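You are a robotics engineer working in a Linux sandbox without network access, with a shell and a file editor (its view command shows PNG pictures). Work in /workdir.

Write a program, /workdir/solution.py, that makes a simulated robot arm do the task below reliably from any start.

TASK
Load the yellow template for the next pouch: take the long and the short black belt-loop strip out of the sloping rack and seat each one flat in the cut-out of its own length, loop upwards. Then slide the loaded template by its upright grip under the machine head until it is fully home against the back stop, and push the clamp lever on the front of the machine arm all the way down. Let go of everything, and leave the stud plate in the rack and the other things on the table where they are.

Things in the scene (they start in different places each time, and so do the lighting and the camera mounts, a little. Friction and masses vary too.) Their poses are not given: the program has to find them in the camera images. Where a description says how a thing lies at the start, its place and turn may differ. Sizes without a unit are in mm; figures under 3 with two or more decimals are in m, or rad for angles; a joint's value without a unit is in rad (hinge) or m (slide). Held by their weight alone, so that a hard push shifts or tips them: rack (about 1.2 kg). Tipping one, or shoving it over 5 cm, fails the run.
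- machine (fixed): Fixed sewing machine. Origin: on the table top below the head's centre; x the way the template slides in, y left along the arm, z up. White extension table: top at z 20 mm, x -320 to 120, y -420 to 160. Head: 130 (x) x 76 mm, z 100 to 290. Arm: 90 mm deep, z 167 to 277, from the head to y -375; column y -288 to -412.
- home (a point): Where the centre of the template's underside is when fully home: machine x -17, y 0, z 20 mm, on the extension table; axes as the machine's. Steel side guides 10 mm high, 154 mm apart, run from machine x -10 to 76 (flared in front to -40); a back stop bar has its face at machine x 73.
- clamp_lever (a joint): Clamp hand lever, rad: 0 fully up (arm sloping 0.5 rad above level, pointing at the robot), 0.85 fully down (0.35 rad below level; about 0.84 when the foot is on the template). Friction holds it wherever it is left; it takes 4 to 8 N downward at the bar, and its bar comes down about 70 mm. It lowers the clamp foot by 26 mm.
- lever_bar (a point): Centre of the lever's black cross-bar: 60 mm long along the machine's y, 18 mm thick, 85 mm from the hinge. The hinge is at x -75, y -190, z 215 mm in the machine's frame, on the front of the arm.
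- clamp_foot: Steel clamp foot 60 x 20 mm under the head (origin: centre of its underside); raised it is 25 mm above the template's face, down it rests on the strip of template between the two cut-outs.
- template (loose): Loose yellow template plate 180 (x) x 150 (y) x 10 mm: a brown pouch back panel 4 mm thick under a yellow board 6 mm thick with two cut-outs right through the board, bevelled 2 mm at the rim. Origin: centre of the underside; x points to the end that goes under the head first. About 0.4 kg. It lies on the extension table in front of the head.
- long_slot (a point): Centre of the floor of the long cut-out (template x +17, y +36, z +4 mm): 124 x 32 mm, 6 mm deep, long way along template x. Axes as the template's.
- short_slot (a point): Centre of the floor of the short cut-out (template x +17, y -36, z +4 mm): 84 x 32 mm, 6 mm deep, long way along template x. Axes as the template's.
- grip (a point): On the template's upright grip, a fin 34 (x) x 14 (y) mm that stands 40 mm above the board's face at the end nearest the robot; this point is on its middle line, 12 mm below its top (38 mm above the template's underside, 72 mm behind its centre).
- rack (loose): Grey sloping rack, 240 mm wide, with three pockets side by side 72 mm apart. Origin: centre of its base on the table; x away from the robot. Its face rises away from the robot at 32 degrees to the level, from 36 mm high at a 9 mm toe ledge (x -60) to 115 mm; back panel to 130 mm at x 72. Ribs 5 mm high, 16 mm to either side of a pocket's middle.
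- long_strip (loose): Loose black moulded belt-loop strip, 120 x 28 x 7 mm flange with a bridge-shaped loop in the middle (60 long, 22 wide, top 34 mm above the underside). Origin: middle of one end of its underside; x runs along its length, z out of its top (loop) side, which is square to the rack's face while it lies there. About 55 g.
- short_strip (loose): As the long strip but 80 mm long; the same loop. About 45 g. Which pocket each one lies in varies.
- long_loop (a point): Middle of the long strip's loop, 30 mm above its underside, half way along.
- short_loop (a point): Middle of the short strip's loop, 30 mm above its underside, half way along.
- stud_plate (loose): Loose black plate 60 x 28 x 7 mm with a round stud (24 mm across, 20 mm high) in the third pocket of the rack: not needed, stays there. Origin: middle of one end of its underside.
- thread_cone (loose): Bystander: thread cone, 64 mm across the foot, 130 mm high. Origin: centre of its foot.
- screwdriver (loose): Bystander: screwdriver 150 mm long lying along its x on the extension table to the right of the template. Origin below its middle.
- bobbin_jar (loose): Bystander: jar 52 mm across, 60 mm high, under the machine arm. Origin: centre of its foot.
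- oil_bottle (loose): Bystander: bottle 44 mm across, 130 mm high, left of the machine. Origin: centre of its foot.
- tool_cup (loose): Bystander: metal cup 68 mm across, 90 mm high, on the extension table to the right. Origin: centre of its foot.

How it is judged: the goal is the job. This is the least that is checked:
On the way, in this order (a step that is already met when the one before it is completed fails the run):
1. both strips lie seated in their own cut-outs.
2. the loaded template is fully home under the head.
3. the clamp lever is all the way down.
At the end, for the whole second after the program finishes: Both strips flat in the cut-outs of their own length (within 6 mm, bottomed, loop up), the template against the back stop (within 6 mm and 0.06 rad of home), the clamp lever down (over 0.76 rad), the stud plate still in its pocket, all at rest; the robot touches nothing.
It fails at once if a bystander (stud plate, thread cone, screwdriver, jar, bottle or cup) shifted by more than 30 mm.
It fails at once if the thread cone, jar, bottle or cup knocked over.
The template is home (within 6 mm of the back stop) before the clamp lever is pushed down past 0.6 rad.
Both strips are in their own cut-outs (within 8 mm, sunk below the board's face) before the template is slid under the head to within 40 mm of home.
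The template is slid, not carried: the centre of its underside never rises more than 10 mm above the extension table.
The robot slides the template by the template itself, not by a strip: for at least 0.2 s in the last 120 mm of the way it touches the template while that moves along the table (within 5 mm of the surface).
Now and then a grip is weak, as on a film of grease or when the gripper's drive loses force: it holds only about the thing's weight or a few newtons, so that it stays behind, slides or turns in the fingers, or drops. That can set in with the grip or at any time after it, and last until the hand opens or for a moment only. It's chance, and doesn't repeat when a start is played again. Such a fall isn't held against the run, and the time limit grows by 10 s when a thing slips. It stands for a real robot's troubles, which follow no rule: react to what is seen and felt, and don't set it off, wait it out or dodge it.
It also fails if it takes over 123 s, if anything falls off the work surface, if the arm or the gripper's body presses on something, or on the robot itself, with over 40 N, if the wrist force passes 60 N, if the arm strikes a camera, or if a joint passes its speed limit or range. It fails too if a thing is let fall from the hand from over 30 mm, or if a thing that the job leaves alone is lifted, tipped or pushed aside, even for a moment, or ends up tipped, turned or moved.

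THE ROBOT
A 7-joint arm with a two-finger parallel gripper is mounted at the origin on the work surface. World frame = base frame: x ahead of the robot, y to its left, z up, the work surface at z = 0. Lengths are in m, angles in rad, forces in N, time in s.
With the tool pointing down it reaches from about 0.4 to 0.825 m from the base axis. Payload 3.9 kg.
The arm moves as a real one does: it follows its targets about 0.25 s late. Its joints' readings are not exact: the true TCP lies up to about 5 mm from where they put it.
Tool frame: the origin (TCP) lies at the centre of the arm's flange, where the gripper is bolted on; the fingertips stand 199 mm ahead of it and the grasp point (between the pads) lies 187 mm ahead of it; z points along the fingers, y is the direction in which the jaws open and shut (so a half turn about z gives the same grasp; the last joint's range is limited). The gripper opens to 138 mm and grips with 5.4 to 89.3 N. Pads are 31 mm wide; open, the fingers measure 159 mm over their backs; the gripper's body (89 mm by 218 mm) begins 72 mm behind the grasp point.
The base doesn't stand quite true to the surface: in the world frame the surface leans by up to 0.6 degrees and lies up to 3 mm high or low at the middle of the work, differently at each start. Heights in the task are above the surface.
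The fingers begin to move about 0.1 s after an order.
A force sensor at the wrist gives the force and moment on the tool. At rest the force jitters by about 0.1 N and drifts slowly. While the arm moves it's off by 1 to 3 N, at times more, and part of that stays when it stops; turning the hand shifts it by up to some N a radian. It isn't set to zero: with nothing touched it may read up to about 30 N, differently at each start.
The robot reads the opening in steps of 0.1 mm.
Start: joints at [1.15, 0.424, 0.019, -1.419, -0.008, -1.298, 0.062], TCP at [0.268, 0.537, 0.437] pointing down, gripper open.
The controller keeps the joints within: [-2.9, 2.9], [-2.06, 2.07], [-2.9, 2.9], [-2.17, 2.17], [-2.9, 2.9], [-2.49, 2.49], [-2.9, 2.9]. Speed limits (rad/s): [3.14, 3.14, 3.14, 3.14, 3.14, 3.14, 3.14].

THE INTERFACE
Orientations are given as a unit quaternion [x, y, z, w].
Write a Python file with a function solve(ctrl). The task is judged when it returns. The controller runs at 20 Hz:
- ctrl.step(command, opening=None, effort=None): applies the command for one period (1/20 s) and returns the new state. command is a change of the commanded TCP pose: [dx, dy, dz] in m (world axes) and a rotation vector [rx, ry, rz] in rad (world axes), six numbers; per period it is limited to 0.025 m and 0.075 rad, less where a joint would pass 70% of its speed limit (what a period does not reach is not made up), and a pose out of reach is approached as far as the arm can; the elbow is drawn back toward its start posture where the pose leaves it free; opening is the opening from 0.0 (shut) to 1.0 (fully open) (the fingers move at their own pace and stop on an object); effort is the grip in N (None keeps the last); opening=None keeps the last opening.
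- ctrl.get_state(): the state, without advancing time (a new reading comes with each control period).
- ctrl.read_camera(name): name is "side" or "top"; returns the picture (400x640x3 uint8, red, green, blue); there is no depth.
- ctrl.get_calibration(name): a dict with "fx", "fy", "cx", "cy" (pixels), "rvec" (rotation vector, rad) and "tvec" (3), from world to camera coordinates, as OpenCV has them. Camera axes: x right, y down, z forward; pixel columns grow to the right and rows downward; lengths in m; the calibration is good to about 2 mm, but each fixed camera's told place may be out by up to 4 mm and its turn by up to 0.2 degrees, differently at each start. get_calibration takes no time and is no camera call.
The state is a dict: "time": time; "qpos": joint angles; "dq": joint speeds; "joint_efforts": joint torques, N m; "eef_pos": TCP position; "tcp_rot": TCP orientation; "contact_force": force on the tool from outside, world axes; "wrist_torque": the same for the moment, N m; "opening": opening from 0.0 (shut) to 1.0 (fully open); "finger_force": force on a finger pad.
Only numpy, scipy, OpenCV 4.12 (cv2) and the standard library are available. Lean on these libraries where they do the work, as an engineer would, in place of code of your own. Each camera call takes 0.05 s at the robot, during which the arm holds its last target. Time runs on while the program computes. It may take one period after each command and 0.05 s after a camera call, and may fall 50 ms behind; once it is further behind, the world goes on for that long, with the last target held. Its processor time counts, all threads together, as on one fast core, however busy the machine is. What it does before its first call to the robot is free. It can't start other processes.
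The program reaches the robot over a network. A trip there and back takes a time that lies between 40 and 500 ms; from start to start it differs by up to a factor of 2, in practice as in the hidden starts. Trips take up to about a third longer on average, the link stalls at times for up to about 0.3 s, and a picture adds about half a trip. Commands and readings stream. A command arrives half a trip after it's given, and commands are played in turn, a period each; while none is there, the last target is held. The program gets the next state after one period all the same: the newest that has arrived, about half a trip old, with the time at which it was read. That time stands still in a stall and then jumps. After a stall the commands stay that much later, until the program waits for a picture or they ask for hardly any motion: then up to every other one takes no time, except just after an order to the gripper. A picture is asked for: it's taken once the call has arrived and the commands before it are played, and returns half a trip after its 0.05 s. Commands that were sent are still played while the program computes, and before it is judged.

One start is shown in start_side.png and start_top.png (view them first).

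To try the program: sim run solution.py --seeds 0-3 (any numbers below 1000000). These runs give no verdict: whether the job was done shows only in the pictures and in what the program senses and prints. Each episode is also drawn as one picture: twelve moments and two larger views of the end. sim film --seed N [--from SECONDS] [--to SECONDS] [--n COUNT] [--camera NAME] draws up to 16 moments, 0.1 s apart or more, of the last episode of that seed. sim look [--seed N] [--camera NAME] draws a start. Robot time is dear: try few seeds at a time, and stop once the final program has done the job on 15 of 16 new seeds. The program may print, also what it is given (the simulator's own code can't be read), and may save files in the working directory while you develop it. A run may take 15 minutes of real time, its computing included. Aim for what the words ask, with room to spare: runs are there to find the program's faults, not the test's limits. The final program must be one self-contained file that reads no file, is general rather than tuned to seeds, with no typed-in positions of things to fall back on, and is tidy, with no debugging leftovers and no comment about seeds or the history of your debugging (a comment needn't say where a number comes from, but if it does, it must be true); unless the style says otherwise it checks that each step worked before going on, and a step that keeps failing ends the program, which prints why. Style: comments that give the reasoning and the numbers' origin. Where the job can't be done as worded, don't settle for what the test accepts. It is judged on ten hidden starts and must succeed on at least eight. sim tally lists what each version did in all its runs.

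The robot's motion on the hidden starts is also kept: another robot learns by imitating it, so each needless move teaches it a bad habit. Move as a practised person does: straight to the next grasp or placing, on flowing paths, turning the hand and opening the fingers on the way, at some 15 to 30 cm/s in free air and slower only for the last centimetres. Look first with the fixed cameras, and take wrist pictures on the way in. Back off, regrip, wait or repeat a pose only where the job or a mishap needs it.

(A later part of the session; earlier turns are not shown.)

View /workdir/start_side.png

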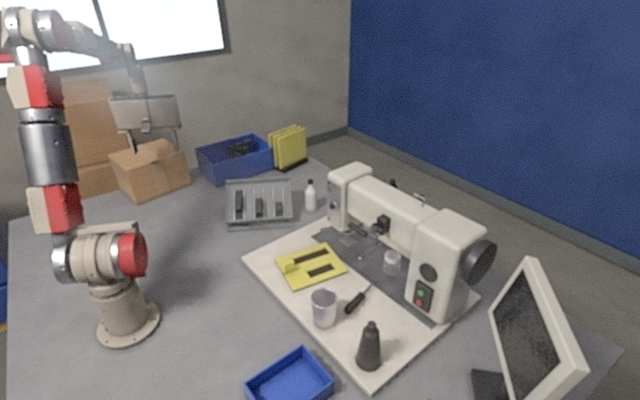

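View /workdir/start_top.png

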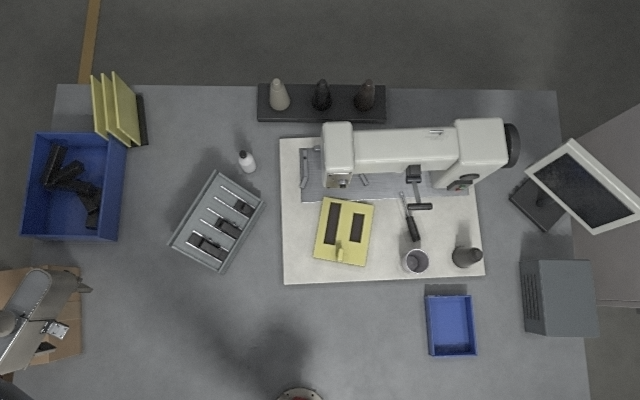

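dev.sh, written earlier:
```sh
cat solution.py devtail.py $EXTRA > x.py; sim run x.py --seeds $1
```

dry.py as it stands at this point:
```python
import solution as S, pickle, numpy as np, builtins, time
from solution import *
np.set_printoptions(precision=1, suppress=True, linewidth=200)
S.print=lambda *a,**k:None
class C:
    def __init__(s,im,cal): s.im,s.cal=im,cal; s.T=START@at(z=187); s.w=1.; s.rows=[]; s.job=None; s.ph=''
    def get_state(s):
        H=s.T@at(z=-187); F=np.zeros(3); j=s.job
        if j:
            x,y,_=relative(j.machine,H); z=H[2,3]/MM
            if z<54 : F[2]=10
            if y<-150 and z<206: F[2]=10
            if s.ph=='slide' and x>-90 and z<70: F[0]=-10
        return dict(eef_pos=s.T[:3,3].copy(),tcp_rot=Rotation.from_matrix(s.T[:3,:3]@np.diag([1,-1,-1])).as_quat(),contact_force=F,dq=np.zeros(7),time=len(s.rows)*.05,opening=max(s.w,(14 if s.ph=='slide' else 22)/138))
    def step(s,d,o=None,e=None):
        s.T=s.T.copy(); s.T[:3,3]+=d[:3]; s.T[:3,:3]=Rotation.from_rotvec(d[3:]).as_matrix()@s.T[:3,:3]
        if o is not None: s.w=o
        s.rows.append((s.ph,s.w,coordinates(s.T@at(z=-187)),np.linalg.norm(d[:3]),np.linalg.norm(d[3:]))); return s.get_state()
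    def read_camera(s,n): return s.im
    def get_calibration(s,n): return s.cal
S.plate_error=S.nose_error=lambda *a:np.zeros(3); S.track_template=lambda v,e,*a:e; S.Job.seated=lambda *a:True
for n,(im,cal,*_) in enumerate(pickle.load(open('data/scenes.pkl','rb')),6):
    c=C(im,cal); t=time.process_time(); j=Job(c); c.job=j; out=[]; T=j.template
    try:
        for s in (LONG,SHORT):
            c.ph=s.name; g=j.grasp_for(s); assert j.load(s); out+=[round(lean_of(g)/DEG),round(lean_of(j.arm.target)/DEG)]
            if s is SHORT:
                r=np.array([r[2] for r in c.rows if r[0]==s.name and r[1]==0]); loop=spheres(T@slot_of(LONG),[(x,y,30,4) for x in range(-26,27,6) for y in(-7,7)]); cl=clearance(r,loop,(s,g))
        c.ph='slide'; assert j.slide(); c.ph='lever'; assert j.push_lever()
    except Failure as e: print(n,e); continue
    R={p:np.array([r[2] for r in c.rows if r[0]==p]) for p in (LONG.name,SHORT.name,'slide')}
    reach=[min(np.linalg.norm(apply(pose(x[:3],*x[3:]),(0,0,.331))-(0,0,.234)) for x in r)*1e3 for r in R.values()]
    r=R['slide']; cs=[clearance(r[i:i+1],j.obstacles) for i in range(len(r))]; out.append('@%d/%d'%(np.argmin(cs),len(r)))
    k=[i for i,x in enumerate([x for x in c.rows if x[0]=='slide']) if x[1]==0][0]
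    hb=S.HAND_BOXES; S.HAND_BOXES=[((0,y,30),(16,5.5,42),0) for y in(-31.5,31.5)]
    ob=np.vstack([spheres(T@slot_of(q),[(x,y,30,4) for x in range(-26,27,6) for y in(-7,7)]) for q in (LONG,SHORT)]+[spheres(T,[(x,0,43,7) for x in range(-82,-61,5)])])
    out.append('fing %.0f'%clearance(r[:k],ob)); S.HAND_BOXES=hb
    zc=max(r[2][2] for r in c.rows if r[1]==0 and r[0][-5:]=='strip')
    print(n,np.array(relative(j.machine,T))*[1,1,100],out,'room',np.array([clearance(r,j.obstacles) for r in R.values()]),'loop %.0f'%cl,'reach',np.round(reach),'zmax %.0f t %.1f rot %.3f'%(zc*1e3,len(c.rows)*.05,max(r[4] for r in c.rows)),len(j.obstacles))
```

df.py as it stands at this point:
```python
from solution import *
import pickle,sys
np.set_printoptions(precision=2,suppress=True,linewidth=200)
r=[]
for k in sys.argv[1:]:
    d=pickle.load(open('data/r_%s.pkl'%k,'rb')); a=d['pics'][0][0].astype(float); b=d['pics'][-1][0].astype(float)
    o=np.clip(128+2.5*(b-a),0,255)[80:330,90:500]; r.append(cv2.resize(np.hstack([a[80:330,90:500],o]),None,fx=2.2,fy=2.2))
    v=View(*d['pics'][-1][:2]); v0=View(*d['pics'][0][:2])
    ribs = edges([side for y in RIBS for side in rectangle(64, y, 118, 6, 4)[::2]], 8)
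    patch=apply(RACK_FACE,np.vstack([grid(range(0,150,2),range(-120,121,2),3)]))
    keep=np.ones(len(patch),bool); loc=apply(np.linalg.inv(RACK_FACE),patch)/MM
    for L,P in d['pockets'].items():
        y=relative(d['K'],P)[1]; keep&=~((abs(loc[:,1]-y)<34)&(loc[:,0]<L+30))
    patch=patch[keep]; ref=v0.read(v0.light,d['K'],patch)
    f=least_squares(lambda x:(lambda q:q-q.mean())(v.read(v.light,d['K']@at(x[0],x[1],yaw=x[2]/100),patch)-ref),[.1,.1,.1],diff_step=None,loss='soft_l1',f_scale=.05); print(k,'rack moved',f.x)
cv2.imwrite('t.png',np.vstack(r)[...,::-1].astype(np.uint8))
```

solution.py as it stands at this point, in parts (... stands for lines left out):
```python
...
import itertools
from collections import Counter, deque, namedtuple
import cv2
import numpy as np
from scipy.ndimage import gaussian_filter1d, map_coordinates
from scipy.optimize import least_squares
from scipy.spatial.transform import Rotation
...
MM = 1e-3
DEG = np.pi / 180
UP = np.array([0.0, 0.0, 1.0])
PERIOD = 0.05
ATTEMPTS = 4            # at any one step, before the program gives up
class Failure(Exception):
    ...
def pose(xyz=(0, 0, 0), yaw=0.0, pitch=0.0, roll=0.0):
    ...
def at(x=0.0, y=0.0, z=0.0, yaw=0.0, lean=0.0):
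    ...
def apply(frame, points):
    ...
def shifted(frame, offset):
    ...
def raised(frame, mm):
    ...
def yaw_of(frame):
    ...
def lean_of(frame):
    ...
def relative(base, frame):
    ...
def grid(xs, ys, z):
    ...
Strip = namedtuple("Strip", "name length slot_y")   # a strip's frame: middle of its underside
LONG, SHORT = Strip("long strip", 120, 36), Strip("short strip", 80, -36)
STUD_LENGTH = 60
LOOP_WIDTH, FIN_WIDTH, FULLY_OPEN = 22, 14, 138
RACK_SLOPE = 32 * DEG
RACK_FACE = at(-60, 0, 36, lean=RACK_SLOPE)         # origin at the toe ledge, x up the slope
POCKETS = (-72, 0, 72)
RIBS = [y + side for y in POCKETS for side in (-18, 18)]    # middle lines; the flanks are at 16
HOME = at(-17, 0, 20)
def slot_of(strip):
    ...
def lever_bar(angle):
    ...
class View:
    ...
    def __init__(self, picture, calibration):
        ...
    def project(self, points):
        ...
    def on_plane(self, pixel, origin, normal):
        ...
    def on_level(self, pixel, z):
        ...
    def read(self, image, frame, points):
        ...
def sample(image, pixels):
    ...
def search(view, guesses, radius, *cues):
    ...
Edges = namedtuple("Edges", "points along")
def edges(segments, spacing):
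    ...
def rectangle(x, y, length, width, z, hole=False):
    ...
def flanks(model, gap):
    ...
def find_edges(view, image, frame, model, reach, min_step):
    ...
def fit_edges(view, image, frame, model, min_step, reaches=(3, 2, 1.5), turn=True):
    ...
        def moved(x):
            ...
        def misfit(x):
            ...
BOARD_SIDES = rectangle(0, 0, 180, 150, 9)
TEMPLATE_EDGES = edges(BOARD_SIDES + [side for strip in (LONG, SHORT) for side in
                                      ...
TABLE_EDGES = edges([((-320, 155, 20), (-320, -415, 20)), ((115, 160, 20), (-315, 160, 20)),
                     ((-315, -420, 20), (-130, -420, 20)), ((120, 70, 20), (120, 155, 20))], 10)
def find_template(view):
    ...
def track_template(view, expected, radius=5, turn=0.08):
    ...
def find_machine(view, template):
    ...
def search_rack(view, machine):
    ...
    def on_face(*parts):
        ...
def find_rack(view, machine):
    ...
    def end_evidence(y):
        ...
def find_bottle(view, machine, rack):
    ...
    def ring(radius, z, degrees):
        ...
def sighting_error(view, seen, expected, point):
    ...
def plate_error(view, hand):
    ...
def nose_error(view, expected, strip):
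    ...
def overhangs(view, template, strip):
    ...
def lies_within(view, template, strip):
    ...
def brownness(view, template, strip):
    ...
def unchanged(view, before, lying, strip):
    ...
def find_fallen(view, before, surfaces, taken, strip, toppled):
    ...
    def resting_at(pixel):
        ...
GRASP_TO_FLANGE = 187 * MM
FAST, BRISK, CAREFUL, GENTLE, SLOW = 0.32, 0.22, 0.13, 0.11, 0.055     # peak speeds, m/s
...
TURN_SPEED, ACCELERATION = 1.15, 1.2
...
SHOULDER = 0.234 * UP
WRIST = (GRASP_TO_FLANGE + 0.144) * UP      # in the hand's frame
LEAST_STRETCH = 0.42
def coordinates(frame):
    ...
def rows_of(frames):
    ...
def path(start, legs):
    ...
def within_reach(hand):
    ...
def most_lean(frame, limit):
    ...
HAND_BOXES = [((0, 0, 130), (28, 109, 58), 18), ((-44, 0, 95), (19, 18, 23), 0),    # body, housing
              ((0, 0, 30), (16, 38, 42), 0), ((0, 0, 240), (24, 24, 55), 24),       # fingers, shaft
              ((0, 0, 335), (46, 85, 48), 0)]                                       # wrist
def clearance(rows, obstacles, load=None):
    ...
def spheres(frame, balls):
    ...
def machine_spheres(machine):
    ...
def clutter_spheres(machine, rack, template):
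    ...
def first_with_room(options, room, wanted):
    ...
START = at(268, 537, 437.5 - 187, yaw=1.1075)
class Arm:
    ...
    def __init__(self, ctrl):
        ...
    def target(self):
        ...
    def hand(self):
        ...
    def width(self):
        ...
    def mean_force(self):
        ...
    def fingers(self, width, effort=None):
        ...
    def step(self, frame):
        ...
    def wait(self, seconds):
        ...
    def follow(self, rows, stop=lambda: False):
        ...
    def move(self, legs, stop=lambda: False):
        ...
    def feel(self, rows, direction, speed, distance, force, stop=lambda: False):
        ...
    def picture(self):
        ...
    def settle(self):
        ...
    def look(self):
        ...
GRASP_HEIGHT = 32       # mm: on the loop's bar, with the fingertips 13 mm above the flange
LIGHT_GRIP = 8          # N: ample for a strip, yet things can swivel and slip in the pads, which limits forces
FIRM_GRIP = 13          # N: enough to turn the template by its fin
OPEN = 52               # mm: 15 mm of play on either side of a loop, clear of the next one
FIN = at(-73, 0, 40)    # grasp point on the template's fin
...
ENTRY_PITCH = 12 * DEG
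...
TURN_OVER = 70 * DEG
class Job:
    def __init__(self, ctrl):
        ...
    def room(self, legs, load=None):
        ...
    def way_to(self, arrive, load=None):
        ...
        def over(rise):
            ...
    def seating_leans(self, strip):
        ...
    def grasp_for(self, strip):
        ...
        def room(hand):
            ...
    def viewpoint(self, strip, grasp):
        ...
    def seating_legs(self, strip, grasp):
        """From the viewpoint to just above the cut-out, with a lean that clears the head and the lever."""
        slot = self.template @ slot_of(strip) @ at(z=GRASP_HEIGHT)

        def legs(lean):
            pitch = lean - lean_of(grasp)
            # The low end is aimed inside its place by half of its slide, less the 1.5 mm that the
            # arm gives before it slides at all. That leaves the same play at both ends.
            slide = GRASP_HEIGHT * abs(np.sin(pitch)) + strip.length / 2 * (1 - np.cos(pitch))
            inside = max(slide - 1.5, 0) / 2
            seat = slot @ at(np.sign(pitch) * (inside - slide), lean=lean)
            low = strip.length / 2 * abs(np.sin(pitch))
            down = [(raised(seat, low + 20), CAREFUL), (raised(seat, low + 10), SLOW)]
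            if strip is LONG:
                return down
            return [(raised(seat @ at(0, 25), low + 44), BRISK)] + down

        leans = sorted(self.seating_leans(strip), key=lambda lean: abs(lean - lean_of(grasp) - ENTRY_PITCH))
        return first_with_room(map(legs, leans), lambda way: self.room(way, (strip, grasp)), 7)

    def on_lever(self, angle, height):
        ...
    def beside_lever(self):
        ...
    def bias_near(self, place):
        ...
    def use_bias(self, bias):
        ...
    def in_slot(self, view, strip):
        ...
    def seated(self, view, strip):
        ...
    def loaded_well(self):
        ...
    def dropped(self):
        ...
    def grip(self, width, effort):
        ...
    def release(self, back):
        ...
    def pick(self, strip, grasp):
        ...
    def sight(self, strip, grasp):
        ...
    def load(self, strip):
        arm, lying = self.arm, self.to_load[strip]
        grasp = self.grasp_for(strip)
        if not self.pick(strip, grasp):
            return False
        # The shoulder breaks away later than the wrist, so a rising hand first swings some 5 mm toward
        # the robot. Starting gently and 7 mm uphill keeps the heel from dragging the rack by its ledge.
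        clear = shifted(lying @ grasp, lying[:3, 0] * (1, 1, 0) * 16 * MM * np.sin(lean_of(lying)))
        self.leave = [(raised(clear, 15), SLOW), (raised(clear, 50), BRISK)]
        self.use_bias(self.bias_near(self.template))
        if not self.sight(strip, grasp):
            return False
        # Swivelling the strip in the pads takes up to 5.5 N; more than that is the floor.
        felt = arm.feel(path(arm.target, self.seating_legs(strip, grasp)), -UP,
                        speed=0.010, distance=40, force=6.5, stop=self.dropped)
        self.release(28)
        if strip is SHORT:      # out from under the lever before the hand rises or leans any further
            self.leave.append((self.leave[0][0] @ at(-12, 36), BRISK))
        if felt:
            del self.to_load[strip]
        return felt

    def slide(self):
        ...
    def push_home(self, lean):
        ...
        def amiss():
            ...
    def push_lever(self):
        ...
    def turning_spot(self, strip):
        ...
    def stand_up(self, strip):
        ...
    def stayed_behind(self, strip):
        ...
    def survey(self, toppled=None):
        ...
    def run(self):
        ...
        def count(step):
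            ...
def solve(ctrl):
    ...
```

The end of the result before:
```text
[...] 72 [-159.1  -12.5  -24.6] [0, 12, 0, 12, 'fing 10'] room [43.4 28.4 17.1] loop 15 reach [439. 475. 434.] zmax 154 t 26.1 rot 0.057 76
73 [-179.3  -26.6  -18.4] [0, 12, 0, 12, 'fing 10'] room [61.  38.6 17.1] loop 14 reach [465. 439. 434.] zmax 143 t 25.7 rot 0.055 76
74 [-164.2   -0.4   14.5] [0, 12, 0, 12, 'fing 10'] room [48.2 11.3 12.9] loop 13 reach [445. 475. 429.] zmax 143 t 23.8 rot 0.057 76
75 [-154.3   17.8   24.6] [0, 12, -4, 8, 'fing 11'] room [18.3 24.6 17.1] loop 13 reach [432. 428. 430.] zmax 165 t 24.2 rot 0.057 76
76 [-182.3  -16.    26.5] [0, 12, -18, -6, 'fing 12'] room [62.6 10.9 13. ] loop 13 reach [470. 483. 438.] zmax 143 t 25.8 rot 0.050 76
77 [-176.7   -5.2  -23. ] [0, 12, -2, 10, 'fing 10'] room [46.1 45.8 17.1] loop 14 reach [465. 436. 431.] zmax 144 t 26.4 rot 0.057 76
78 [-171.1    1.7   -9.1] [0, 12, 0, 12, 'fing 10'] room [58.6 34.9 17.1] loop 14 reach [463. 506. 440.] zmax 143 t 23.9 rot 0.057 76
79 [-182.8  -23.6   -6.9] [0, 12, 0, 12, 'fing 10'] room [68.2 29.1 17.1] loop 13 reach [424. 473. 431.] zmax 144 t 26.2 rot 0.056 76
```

```bash
cd /workdir && cat > s38.py <<'E'
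exec(open('dry.py').read().split("for n,(im")[0])
for n in (38,64):
  im,cal,*_=pickle.load(open('data/scenes.pkl','rb'))[n-6]
  c=C(im,cal); j=Job(c); c.job=j; s=SHORT; slot=j.template@slot_of(s)@at(z=32)
  for le in range(14,-15,-2):
    h=slot@at(lean=le*DEG); out=[[round(clearance(rows_of([raised(h@at(0,y),l)]),j.obstacles)) for y,l in ((0,0),(0,12),(0,25),(25,50),(0,50))]]
    for p in (12,6):
        g=at(z=32,lean=(le-p)*DEG); j.arm.command=j.viewpoint(s,g); sl=j.seating_leans; j.seating_leans=lambda s:[le*DEG]; legs=j.seating_legs(s,g); j.seating_leans=sl
        r=path(j.arm.target,legs); cs=[clearance(r[i:i+1],j.obstacles) for i in range(len(r))]; out.append('%.1f @%d/%d'%(min(cs),np.argmin(cs),len(r)))
    print(n,le,out)
E
python3 s38.py
```

```text
38 14 [[3, -3, -6, 11, -10], '-2.3 @19/25', '-3.2 @19/25']
38 12 [[1, -9, -10, 9, -10], '-7.4 @19/25', '-8.3 @19/25']
38 10 [[1, -10, -10, 8, -10], '-10.0 @18/25', '-10.0 @18/25']
38 8 [[2, -10, -10, 8, -10], '-10.0 @17/25', '-10.0 @17/25']
38 6 [[2, -10, -10, 8, -10], '-10.0 @17/25', '-10.0 @17/25']
38 4 [[2, -10, -10, 8, -10], '-10.0 @17/25', '-10.0 @17/25']
38 2 [[2, -10, -10, 8, -10], '-10.0 @17/25', '-10.0 @17/25']
38 0 [[2, -10, -10, 9, -10], '-10.0 @17/25', '-10.0 @17/25']
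38 -2 [[1, -10, -10, 9, -10], '-10.0 @18/25', '-10.0 @18/25']
38 -4 [[1, -8, -8, 11, -10], '-10.0 @19/25', '-10.0 @20/25']
38 -6 [[3, -2, -3, 10, -5], '-6.9 @20/25', '-4.8 @20/25']
38 -8 [[0, 2, 2, 7, -1], '-1.6 @19/25', '0.6 @19/25']
38 -10 [[-4, -2, 0, 5, 4], '3.5 @24/25', '0.8 @24/25']
38 -12 [[-9, -6, -3, 1, 1], '-0.4 @25/26', '-3.2 @25/26']
38 -14 [[-13, -10, -7, -5, -5], '-4.3 @26/27', '-7.2 @26/27']
64 14 [[2, -10, -10, 8, -10], '-10.0 @18/25', '-10.0 @18/25']
64 12 [[3, -9, -10, 8, -10], '-10.0 @17/25', '-10.0 @17/25']
64 10 [[3, -9, -10, 8, -10], '-10.0 @17/25', '-10.0 @17/25']
64 8 [[3, -9, -10, 8, -10], '-10.0 @17/25', '-10.0 @17/25']
64 6 [[3, -9, -10, 8, -10], '-10.0 @17/25', '-10.0 @17/25']
64 4 [[3, -9, -10, 8, -10], '-10.0 @17/25', '-10.0 @17/25']
64 2 [[2, -9, -10, 9, -10], '-10.0 @17/25', '-10.0 @17/25']
64 0 [[2, -9, -9, 11, -9], '-10.0 @18/25', '-10.0 @19/25']
64 -2 [[3, -4, -4, 13, -5], '-8.1 @20/25', '-6.3 @20/25']
64 -4 [[6, 2, 1, 14, 0], '-2.8 @20/25', '-0.8 @20/25']
64 -6 [[6, 7, 7, 11, 4], '2.7 @19/25', '4.9 @19/25']
64 -8 [[1, 3, 5, 8, 8], '8.2 @19/25', '6.0 @24/25']
64 -10 [[-3, -1, 1, 6, 6], '4.7 @24/25', '2.0 @24/25']
64 -12 [[-7, -5, -2, 1, 1], '0.8 @25/26', '-2.0 @25/26']
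64 -14 [[-12, -9, -6, -5, -5], '-3.1 @26/27', '-6.1 @26/27']
```

```bash
cd /workdir && python3 - <<'E'
s=open('solution.py').read()
def rep(a,b):
    global s
    assert s.count(a)==1,(s.count(a),a); s=s.replace(a,b)
rep('''        return first_with_room(map(legs, leans),''','''        # From about 25 degrees on, friction would jam the heel before it could slide.
        leans = [lean for lean in leans if abs(lean - lean_of(grasp)) < 21 * DEG] or leans[:1]
        return first_with_room(map(legs, leans),''')
rep("takes up to 5.5 N; more than that is the floor.","takes about 5 N and the pads slip at about 15; 9 N is the floor.")
rep("distance=40, force=6.5","distance=45, force=9")
open('solution.py','w').write(s)
E
cat > side.py <<'E'
_lw=Job.loaded_well
def _l(self):
    r=_lw(self); p=self.arm.ctrl
    if not self.to_load: _pk.dump((p.c.read_camera('side'),p.c.get_calibration('side'),self.template),open('/workdir/data/s_%d.pkl'%(round(p.pics[0][1]['tvec'][0]*1e5)%100000),'wb'))
    return r
Job.loaded_well=_l
E
EXTRA=side.py sh dev.sh 108,58,38 2>&1 | grep -v WARN | tee o.txt; sim tally | tail -2; I=$(grep -oP "^ +id \K\d+" o.txt); python3 df.py $I
cat > se.py <<'E'
from solution import *
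import pickle,sys
np.set_printoptions(precision=1,suppress=True,linewidth=200)
for k in sys.argv[1:]:
    d=pickle.load(open('data/r_%s.pkl'%k,'rb')); L=d['log']; T=d['pics'][2][3]; Ti=np.linalg.inv(T); W=np.array([l[1]['opening']*138 for l in L])
    for i in range(1,len(L)):
        if W[i]>23.5>W[i-1]>20:
            print(k,'release'); F0=L[i-45][1]['contact_force']; b=L[i-20][2]
            for c,st,_ in L[i-42:i+2:3]:
                R=Rotation.from_quat(st['tcp_rot']); h=st['eef_pos']+R.apply([0,0,.187])-b
                print('  ',apply(Ti,c[:3]-b)*1e3-(17,0,36),apply(Ti,h)*1e3-(17,0,36),T[:3,:3].T@(st['contact_force']-F0),round(-c[4]/DEG))
E
python3 se.py $I
```

```text
seed 108: ran (39.06 s, 0.41 s of it while the program computed)
  peaks (forces smoothed over 0.04 s; joint_speed as a share of its limit): {'wrist_N': 27.24, 'joint_speed': 0.39}
  printed:
    5.9 pick True w 22.0 
    13.3 load True w 22.0 
    16.7 loaded_well True w 52.0 
    17.4 pick True w 22.0 
    24.9 load True w 22.0 
    26.6 loaded_well True w 52.0 
    31.8 push_home True w 14.1 
    34.4 slide True w 0.4 
    36.9 push_lever True w 0.4 
    id 95140 t 36.9
seed 58: ran (105.18 s, 0.68 s of it while the program computed)
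  peaks (forces smoothed over 0.04 s; joint_speed as a share of its limit): {'wrist_N': 59.04, 'joint_speed': 0.48}
  printed:
    6.9 pick True w 22.0 
    15.2 load True w 22.0 
    18.8 loaded_well True w 52.0 
    19.5 pick True w 22.0 
    28.2 load True w 22.0 
    30.1 loaded_well False w 52.0 
    30.1 slide False w 52.0 
    36.0 survey None w 52.0 [('short strip', array([-144.89,  -48.74,   -0.19]), False)]
    42.3 pick True w 22.4 
    48.5 load True w 21.5 
    50.5 loaded_well False w 52.0 
    50.5 slide False w 52.0 
    56.3 survey None w 52.0 [('short strip', array([-148.87,  -30.71,   -0.11]), False)]
    63.8 pick True w 22.1 
    71.3 load True w 22.0 
    73.0 loaded_well False w 52.0 
    73.0 slide False w 52.0 
    78.8 survey None w 52.0 [('long strip', array([-134.62,   28.  ,   -0.23]), False)]
    84.4 pick True w 22.7 
    91.0 load True w 22.4 
    92.8 loaded_well True w 52.0 
    97.2 push_home True w 14.1 
    99.8 slide True w 0.4 
    103.0 push_lever True w 0.4 
    id 89802 t 103.0
seed 38: ran (46.51 s, 0.38 s of it while the program computed)
  peaks (forces smoothed over 0.04 s; joint_speed as a share of its limit): {'wrist_N': 26.06, 'joint_speed': 0.43}
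  printed:
    6.4 pick True w 22.0 
    7.4 load False w 10.7 
    8.0 stayed_behind False w 0.4 
    12.3 survey None w 0.4 [('long strip', array([-139.36,  313.05,    0.82]), False), ('short strip', array([-255.94,  399.27,    0.82]), False)]
    16.4 pick True w 22.0 
    23.2 load True w 22.0 
    26.5 loaded_well True w 52.0 
    27.2 pick True w 22.0 
    33.4 load True w 22.0 
    35.0 loaded_well True w 52.0 
    39.6 push_home True w 14.0 
    42.0 slide True w 0.4 
    44.6 push_lever True w 0.4 
    id 97899 t 44.6
seed 38 drawn, picture: /workdir/pics/film_47_38.png
seed 58 drawn, picture: /workdir/pics/film_47_58.png
seed 108 drawn, picture: /workdir/pics/film_47_108.png
3 run
version 17, x.py: 3 runs, on seeds 38,58,108; peak wrist force 59 N, highest fall 4 mm, largest shift of a thing to be left alone 0 mm
The program as it stands hasn't run.
95140 rack moved [-0.    0.07  0.04]
89802 rack moved [ 0.55  0.61 -0.65]
97899 rack moved [ 0.04  0.43 -0.16]
95140 release
   [-4.7 36.   9. ] [-5.2 35.8 11.5] [-0.1 -0.5 -0.2] 6
   [-4.7 36.   7.5] [-5.  35.8 11.1] [ 0.1 -0.3  0. ] 6
   [-4.7 36.   6. ] [-4.9 35.8 10.7] [-0.6 -0.1  2.5] 6
   [-4.7 36.   4.5] [-4.3 35.7  9.9] [0.4 0.1 2.6] 6
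   [-4.7 36.   3. ] [-3.5 35.8  8.8] [ 0.9 -0.3  3.3] 6
   [-4.7 36.   1.5] [-2.5 36.1  6.9] [ 1.6 -0.1  2.8] 6
   [-4.7 36.  -0. ] [-4.2 37.3  5. ] [ 0.8 -0.5  2.7] 6
   [-4.7 36.  -1.5] [-4.9 37.8  3.4] [ 1.1 -0.1  2.7] 6
   [-4.7 36.  -3. ] [-5.4 37.4  1.8] [0.6 0.2 2.6] 6
   [-4.7 36.  -4.5] [-5.3 36.6  0.6] [0.5 0.1 2.3] 6
   [-4.7 36.  -6. ] [-5.  36.2 -0.7] [0.7 0.3 2. ] 6
   [-4.7 36.  -7.5] [-4.9 36.1 -1.2] [-1.5  1.5 10.8] 6
   [-4.8 36.  -7.5] [-4.7 36.1 -2. ] [-2.8  2.3 15.8] 6
   [-6.7 36.8  8.3] [-4.4 36.1 -2.9] [-3.3  2.6 16.1] 6
   [-9.5 41.9 20.8] [-3.8 35.7 -4.6] [ 2.1 -1.1 -0.1] 6
95140 release
   [ -4.6 -35.9   8.3] [ -2.3 -34.   14.1] [ 0.5 -0.3 -0.5] -10
   [ -4.6 -35.9   6.8] [ -3.9 -35.9  12.4] [-0.1 -0.8 -0.4] -10
   [ -4.6 -35.9   5.3] [ -4.4 -36.2  10.9] [-0.5 -1.1 -0.4] -10
   [ -4.6 -35.9   3.8] [ -4.6 -36.2   9.2] [-0.3 -0.8 -0.7] -10
   [ -4.6 -35.9   2.3] [ -4.6 -36.    7.9] [-0.2 -0.8 -0.9] -10
   [ -4.6 -35.9   0.8] [ -4.4 -35.8   6.7] [-0.5 -0.9  4.1] -10
   [ -4.6 -35.9  -0.7] [ -3.4 -35.9   5.5] [ 1.4 -0.8  4.9] -10
   [ -4.6 -35.9  -2.2] [ -3.6 -36.    3.8] [ 1.2 -1.4  4.9] -10
   [ -4.6 -35.9  -3.7] [ -4.3 -36.    1.8] [ 1.1 -0.8  4. ] -10
   [ -4.6 -35.9  -5.2] [ -4.7 -36.    0.1] [ 1.4 -0.9  4. ] -10
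   [ -4.6 -35.9  -6.7] [ -4.8 -36.   -1.5] [ 1.1 -0.6  4. ] -10
   [ -4.6 -35.9  -8.2] [ -4.7 -36.   -1.8] [ 0.6  0.4 11.1] -10
   [ -3.9 -35.9  -4.7] [ -4.8 -36.   -1.8] [ 1.2  0.6 15.6] -10
   [ -2.5 -31.1  14.4] [ -4.8 -36.   -2. ] [ 1.5  0.6 17.4] -10
   [-19.1  -9.8  23.1] [ -3.8 -36.3  -5.8] [ 3.5 -1.2 -3.5] -7
89802 release
   [-4.7 36.   5. ] [-4.8 35.8 10.5] [-0.7 -0.3  0.1] 12
   [-4.7 36.   3.5] [-4.6 35.8  9.2] [-0.4 -0.7  2.3] 12
   [-4.7 36.   2. ] [-3.8 35.9  8. ] [ 1.  -0.4  2.9] 12
   [-4.7 36.   0.5] [-3.9 35.8  6.5] [ 0.8 -0.8  3.2] 12
   [-4.7 36.  -1. ] [-4.5 35.8  4.6] [ 0.9 -0.9  3. ] 12
   [-4.7 36.  -2.5] [-4.7 35.8  2.9] [ 1.2 -0.7  2.8] 12
   [-4.7 36.  -4. ] [-4.6 35.8  1.4] [ 1.1 -0.8  2.9] 12
   [-4.7 36.  -5.5] [-4.1 35.8  0.2] [ 1.9 -0.6  3. ] 12
   [-4.7 36.  -7. ] [-3.6 35.8 -1. ] [ 2.3 -1.   2.9] 12
   [-4.7 36.  -8.5] [-3.  35.8 -2.5] [ 2.2 -0.4  3. ] 12
   [ -4.7  36.  -10. ] [-3.6 35.8 -3.8] [ 0.7 -0.8  7.1] 12
   [ -4.7  36.  -11. ] [-3.6 35.8 -3.9] [-1.1 -0.7 16.7] 12
   [-6.8 36.2 -1.9] [-3.6 35.8 -4.8] [-1.4 -0.6 17.4] 12
   [-12.8  39.   15.8] [-3.5 35.8 -5.9] [-1.1 -0.5 17.5] 12
   [-20.   47.2  19.1] [-7.2 36.1 -9.7] [-0.9  0.5 -1.1] 12
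89802 release
   [ -8.4 -35.8   1.7] [ -4.4 -28.4   7.5] [-0.6  0.1 -0.1] 0
   [ -8.4 -35.8   0.2] [ -4.3 -28.4   6.1] [-0.5 -0.1  0.1] 0
   [ -8.4 -35.8  -1.3] [ -4.2 -28.4   4.7] [-0.4 -0.1 -0.3] 0
   [ -8.4 -35.8  -2.8] [ -4.1 -28.4   3.5] [-0.1 -0.1 -0.1] 0
   [ -8.4 -35.8  -4.3] [ -4.  -28.4   2.4] [-0.7  0.5  1. ] 0
   [ -8.4 -35.8  -5.8] [ -4.  -28.4   2.2] [-0.8  0.3  1.3] 0
   [ -8.4 -35.8  -7.3] [ -3.8 -28.4   0.3] [-0.8  0.3  1.2] 0
   [ -8.4 -35.8  -8.8] [ -3.6 -28.3  -0.6] [-1.   0.1  1.3] 0
   [ -8.4 -35.8 -10.3] [ -3.5 -28.3  -1.2] [-1.2  0.4  1.1] 0
   [ -8.4 -35.8 -11.8] [ -3.5 -28.3  -1.7] [-2.5  0.7  5.3] 0
   [ -8.4 -35.8 -12.8] [ -3.4 -28.6  -1.9] [-4.5  1.4 11.5] 0
   [ -8.4 -35.7  -3.6] [ -3.2 -28.7  -2.7] [-5.6  2.2 14.2] 0
   [-14.2 -24.8  14.5] [ -2.8 -28.6  -4.1] [-5.2  2.4 13.3] 0
   [-39.8  -3.6  21.8] [ -2.5 -28.6  -5.7] [-3.9  1.9 11.2] 2
   [-71.5   0.8  31.6] [ -2.6 -28.3  -8.2] [-0.9  0.3  1.5] 5
89802 release
   [ -2.2 -31.4   4.3] [ -1.8 -30.9  10.4] [-0.4  0.4 -0.2] 14
   [ -2.2 -31.4   2.8] [ -2.  -29.9   8.5] [ 0.1  0.  -0. ] 14
   [ -2.2 -31.4   1.3] [ -2.2 -28.2   6.7] [0.1 0.6 0.2] 14
   [ -2.2 -31.4  -0.2] [ -2.2 -28.8   5.3] [-0.5  0.5  0.2] 14
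   [ -2.2 -31.4  -1.7] [ -2.3 -30.1   4.2] [-0.2  0.9 -0.4] 14
   [ -2.2 -31.4  -3.2] [ -2.3 -30.1   4.2] [-0.2  0.9 -0.4] 14
   [ -2.2 -31.4  -4.7] [ -1.2 -31.5   1.5] [0.7 0.9 3.6] 14
   [ -2.2 -31.4  -6.2] [ -0.8 -31.7   0.8] [1.1 1.1 4.2] 14
   [ -2.2 -31.4  -7.7] [ -0.6 -31.8   0.2] [2.  0.8 5.9] 14
   [ -2.2 -31.4  -9.2] [ -0.3 -32.3  -0.4] [ 0.1 -0.2 10.6] 14
   [ -2.4 -31.4  -9.2] [ -0.3 -34.8  -1.6] [0.8 0.  9.1] 14
   [ -6.5 -30.4   6. ] [ -0.1 -35.7  -2.3] [-2.7 -0.  18.4] 14
   [-21.3 -12.2  17.9] [  0.  -36.   -2.8] [-5.6  0.6 26.6] 14
   [-50.9   7.9  24.7] [  0.1 -35.9  -3.1] [-8.4  0.9 33.8] 12
   [-80.4  12.9  34. ] [  1.2 -37.6  -3.5] [-3.7 -2.  26.4] 9
89802 release
   [-12.2 -29.1   5.3] [-11.9 -25.9  11.2] [-0.  -0.3  0.7] 12
   [-12.2 -29.1   3.8] [-12.2 -28.    9.5] [0.4 0.1 0.5] 12
   [-12.2 -29.1   2.3] [-12.2 -28.6   8. ] [-0.2 -0.1  0.6] 12
   [-12.2 -29.1   0.8] [-12.1 -29.1   6.5] [-0.   0.5  1.5] 12
   [-12.2 -29.1  -0.7] [-11.4 -29.1   5.7] [-0.3  1.   3.7] 12
   [-12.2 -29.1  -2.2] [-10.6 -28.9   4.4] [1.8 1.  4.2] 12
   [-12.2 -29.1  -3.7] [-11.2 -29.3   2.6] [1.4 0.6 4.4] 12
   [-12.2 -29.1  -5.2] [-11.8 -29.3   0.8] [1.3 0.4 4.6] 12
   [-12.2 -29.1  -6.7] [-11.1 -29.3  -0.4] [1.5 0.1 4.4] 12
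   [-12.2 -29.1  -8.2] [-10.3 -29.3  -2. ] [ 2.2 -0.1  4.9] 12
   [-12.2 -29.1  -9.7] [-10.3 -29.2  -3.2] [ 2.4 -0.3  7.1] 12
   [-12.2 -29.1 -10.7] [-10.3 -29.2  -3.4] [-1.5  0.2 17.5] 12
   [-14.1 -29.   -1.6] [-10.2 -29.2  -4.7] [-1.6  0.2 18. ] 12
   [-23.  -17.9  15.4] [-10.1 -29.2  -6.1] [-1.5  0.7 17.9] 12
   [-47.8   3.7  21.3] [-15.6 -28.8 -10.9] [-4.9  0.8  1.3] 11
89802 release
   [-9.7 43.3  8.5] [-8.  43.7 15.1] [-0.1  0.  -0.4] 12
   [-9.7 43.3  7. ] [-8.9 43.4 13.1] [ 0.3 -0.3  0.2] 12
   [-9.7 43.3  5.5] [-9.2 43.4 11.6] [ 0.2 -0.2  0.4] 12
   [-9.7 43.3  4. ] [-8.6 43.4 10.4] [ 0.8 -0.   2.8] 12
   [-9.7 43.3  2.5] [-8.5 43.4  9.1] [1.4 0.  3.5] 12
   [-9.7 43.3  1. ] [-9.3 43.4  6.9] [1.5 0.4 3.1] 12
   [-9.7 43.3 -0.5] [-9.6 43.3  5.4] [ 1.6 -0.3  2.9] 12
   [-9.7 43.3 -2. ] [-9.7 43.3  3.7] [ 1.7 -0.3  3. ] 12
   [-9.7 43.3 -3.5] [-9.4 43.3  2.3] [ 1.8 -0.2  3.7] 12
   [-9.7 43.3 -5. ] [-8.8 43.4  1.1] [ 2.2 -0.3  3.6] 12
   [-9.7 43.3 -6.5] [-8.1 43.5 -0.2] [ 2.3 -0.9  4.6] 12
   [-9.7 43.3 -8. ] [-7.9 43.6 -0.7] [-0.4  0.1 13.1] 12
   [-10.6  43.3  -4.5] [-7.8 44.2 -1.3] [-2.   1.2 17.8] 12
   [-23.6  40.6  16.4] [-7.7 45.7 -2.7] [-2.3  4.7 19.2] 11
   [-49.8  32.9  27.7] [-7.6 46.6 -4.4] [1.3 1.9 7.2] 10
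89802 release
   [30.3 30.1  4. ] [-48.5   8.    1. ] [-4.  -0.3  5.5] 23
   [38.4 31.7  4. ] [-27.7  16.6   0.3] [ 0.3  1.7 -3.1] 24
   [41.6 32.4  4. ] [-7.1 20.7 -0.1] [-0.2  2.5 -4.4] 24
   [43.8 32.8  4. ] [ 9.5 24.4 -0.4] [ 1.7  1.6 -9.4] 24
   [45.9 33.2  4. ] [24.9 28.9  0.5] [  2.5   3.2 -13.6] 24
   [47.9 33.6  4. ] [34.5 31.2  2.1] [  2.7   3.3 -13.2] 24
   [50.  34.1  4. ] [39.7 32.3  3. ] [  2.8   3.5 -12.9] 24
   [52.  34.5  4. ] [42.9 32.9  3.5] [  2.5   3.6 -12.8] 24
   [54.1 34.9  4. ] [46.1 33.6  3.9] [  2.6   3.7 -13.4] 24
   [56.2 35.3  4. ] [46.3 33.8  2.8] [-4.9  3.1 -9.7] 24
   [49.6 34.   4. ] [46.3 34.1  1.6] [-7.6  3.  -9.2] 24
   [49.1 33.9  4.4] [46.5 34.5  0.5] [-9.5  1.9 -9.2] 24
   [42.1 32.2 21. ] [47.3 34.8  0.1] [-12.    1.1  -5.9] 24
   [27.2 27.2 59.4] [47.5 34.8  0.1] [-11.3   0.4  -6.7] 23
   [14.6 20.4 97.4] [56.2 33.8  5.1] [ 5.   0.8 -8.5] 20
97899 release
   [-213.2  576.2  182.5] [-149.   444.6  165.6] [ 0.3 -1.1  0.5] 6
   [-229.   607.6  186.4] [-169.8  482.5  169.9] [-0.6  0.6  0.8] 4
   [-241.7  633.   189.6] [-174.5  497.2  172.8] [ 0.4 -1.8  0.4] 2
   [-251.1  651.8  191.9] [-183.4  522.5  177.1] [ 2.5 -2.8  1.2] 1
   [-257.3  664.   193.4] [-206.6  564.   180.7] [ 0.4  0.7 -0.1] 1
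   [-260.4  670.3  194.2] [-225.6  598.7  184.8] [ 0.5 -0.8  0.1] 0
   [-261.5  672.3  194.5] [-237.1  622.8  187.8] [ 0.7 -0.4  0.9] 0
   [-261.5  672.4  194.5] [-248.8  644.6  190.4] [-0.1 -2.1  0.1] 0
   [-261.5  672.4  194.5] [-256.5  658.6  192.1] [ 0.3 -1.5  0. ] 0
   [-261.5  672.4  194.5] [-259.6  667.3  193.4] [ 1.6 -0.8  0.3] 0
   [-261.5  672.4  194.5] [-260.8  670.8  193.9] [ 1.1 -1.   0.4] 0
   [-261.5  672.4  194.5] [-258.8  670.9  194.2] [ 0.6 -0.3 -0.1] 0
   [-260.5  671.   194.1] [-260.7  671.9  194.2] [ 1.  -1.5 -0.3] 0
   [-256.4  665.2  192.4] [-261.   672.   194.2] [ 1.3 -1.4 -0.3] 1
   [-248.   653.5  189. ] [-261.1  672.1  194.2] [ 1.2 -1.3 -0.2] 2
97899 release
   [-4.7 36.1 12. ] [-4.9 35.9 14.4] [ 0.5 -0.2  0. ] 12
   [-4.7 36.1 10.5] [-4.9 35.9 13.9] [ 0.3 -0.2  0. ] 12
   [-4.7 36.1  9. ] [-4.8 35.9 13.2] [0.3 0.  1.6] 12
   [-4.7 36.1  7.5] [-4.3 35.9 12.5] [0.7 0.1 2.4] 12
   [-4.7 36.1  6. ] [-4.3 35.8 10.9] [ 1.2 -0.6  2.7] 12
   [-4.7 36.1  4.5] [-4.6 35.9  9.2] [ 1.3 -0.2  2.5] 12
   [-4.7 36.1  3. ] [-4.8 35.9  7.6] [ 1.  -0.3  2.3] 12
   [-4.7 36.1  1.5] [-4.8 36.   6. ] [ 1.3 -0.2  2. ] 12
   [-4.7 36.1 -0. ] [-4.9 36.   4.7] [1.5 0.1 2.7] 12
   [-4.7 36.1 -1.5] [-4.6 36.   3.2] [1.1 0.5 2.7] 12
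   [-4.7 36.1 -3. ] [-4.1 36.   2. ] [1.6 0.  2.8] 12
   [-4.7 36.1 -4.5] [-4.1 36.   1.3] [-1.7  1.2 12.3] 12
   [-4.9 36.1 -4.5] [-4.  36.   0.7] [-2.9  1.4 15. ] 12
   [-8.4 36.9 11. ] [-3.8 36.  -0.4] [-2.9  1.  14.5] 12
   [-12.6  42.2  23.3] [-4.6 36.3 -3. ] [ 1.  -0.5  0. ] 12
97899 release
   [ -4.4 -34.8  26.4] [-4.8 25.3 56.7] [ 1.8 -2.3  1.7] -10
   [ -4.4 -35.8  17.7] [-0.6 -2.3 49.3] [ 1.6 -1.3  0.2] -10
   [ -4.4 -35.8  14.9] [ -1.9 -21.8  39.7] [-0.1 -1.1  1.3] -10
   [ -4.4 -35.8  13.4] [ -3.6 -31.9  28.3] [ 1.6 -1.8  0.9] -10
   [ -4.4 -35.8  11.9] [ -3.3 -34.5  21.1] [ 1.8 -1.5  0.9] -10
   [ -4.4 -35.8  10.4] [ -1.2 -35.8  17.9] [ 1.2 -1.8  1. ] -10
   [ -4.4 -35.8   8.9] [ -1.1 -36.2  15.9] [ 1.  -1.9  0.6] -10
   [ -4.4 -35.8   7.4] [ -3.1 -36.   12.6] [ 1.2 -1.5  0.6] -10
   [ -4.4 -35.8   5.9] [ -4.  -36.   10.4] [ 1.2 -1.5  0.4] -10
   [ -4.4 -35.8   4.4] [ -4.  -36.1   9. ] [ 1.5 -1.7  4.6] -10
   [ -4.4 -35.8   2.9] [ -4.1 -36.2   7.3] [ 2.4 -1.6  4.2] -10
   [ -4.4 -35.8   1.4] [ -4.3 -36.1   6.1] [ 1.4 -0.9 10.1] -10
   [ -4.3 -35.8   1.5] [ -4.3 -36.1   5.8] [ 1.7 -1.4 14.5] -10
   [ -1.9 -34.7  17. ] [ -4.3 -36.1   4.2] [ 1.9 -1.3 14.2] -10
   [-11.1 -17.3  30.1] [ -4.2 -35.5   0.3] [ 1.9 -1.  -0.4] -9
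```

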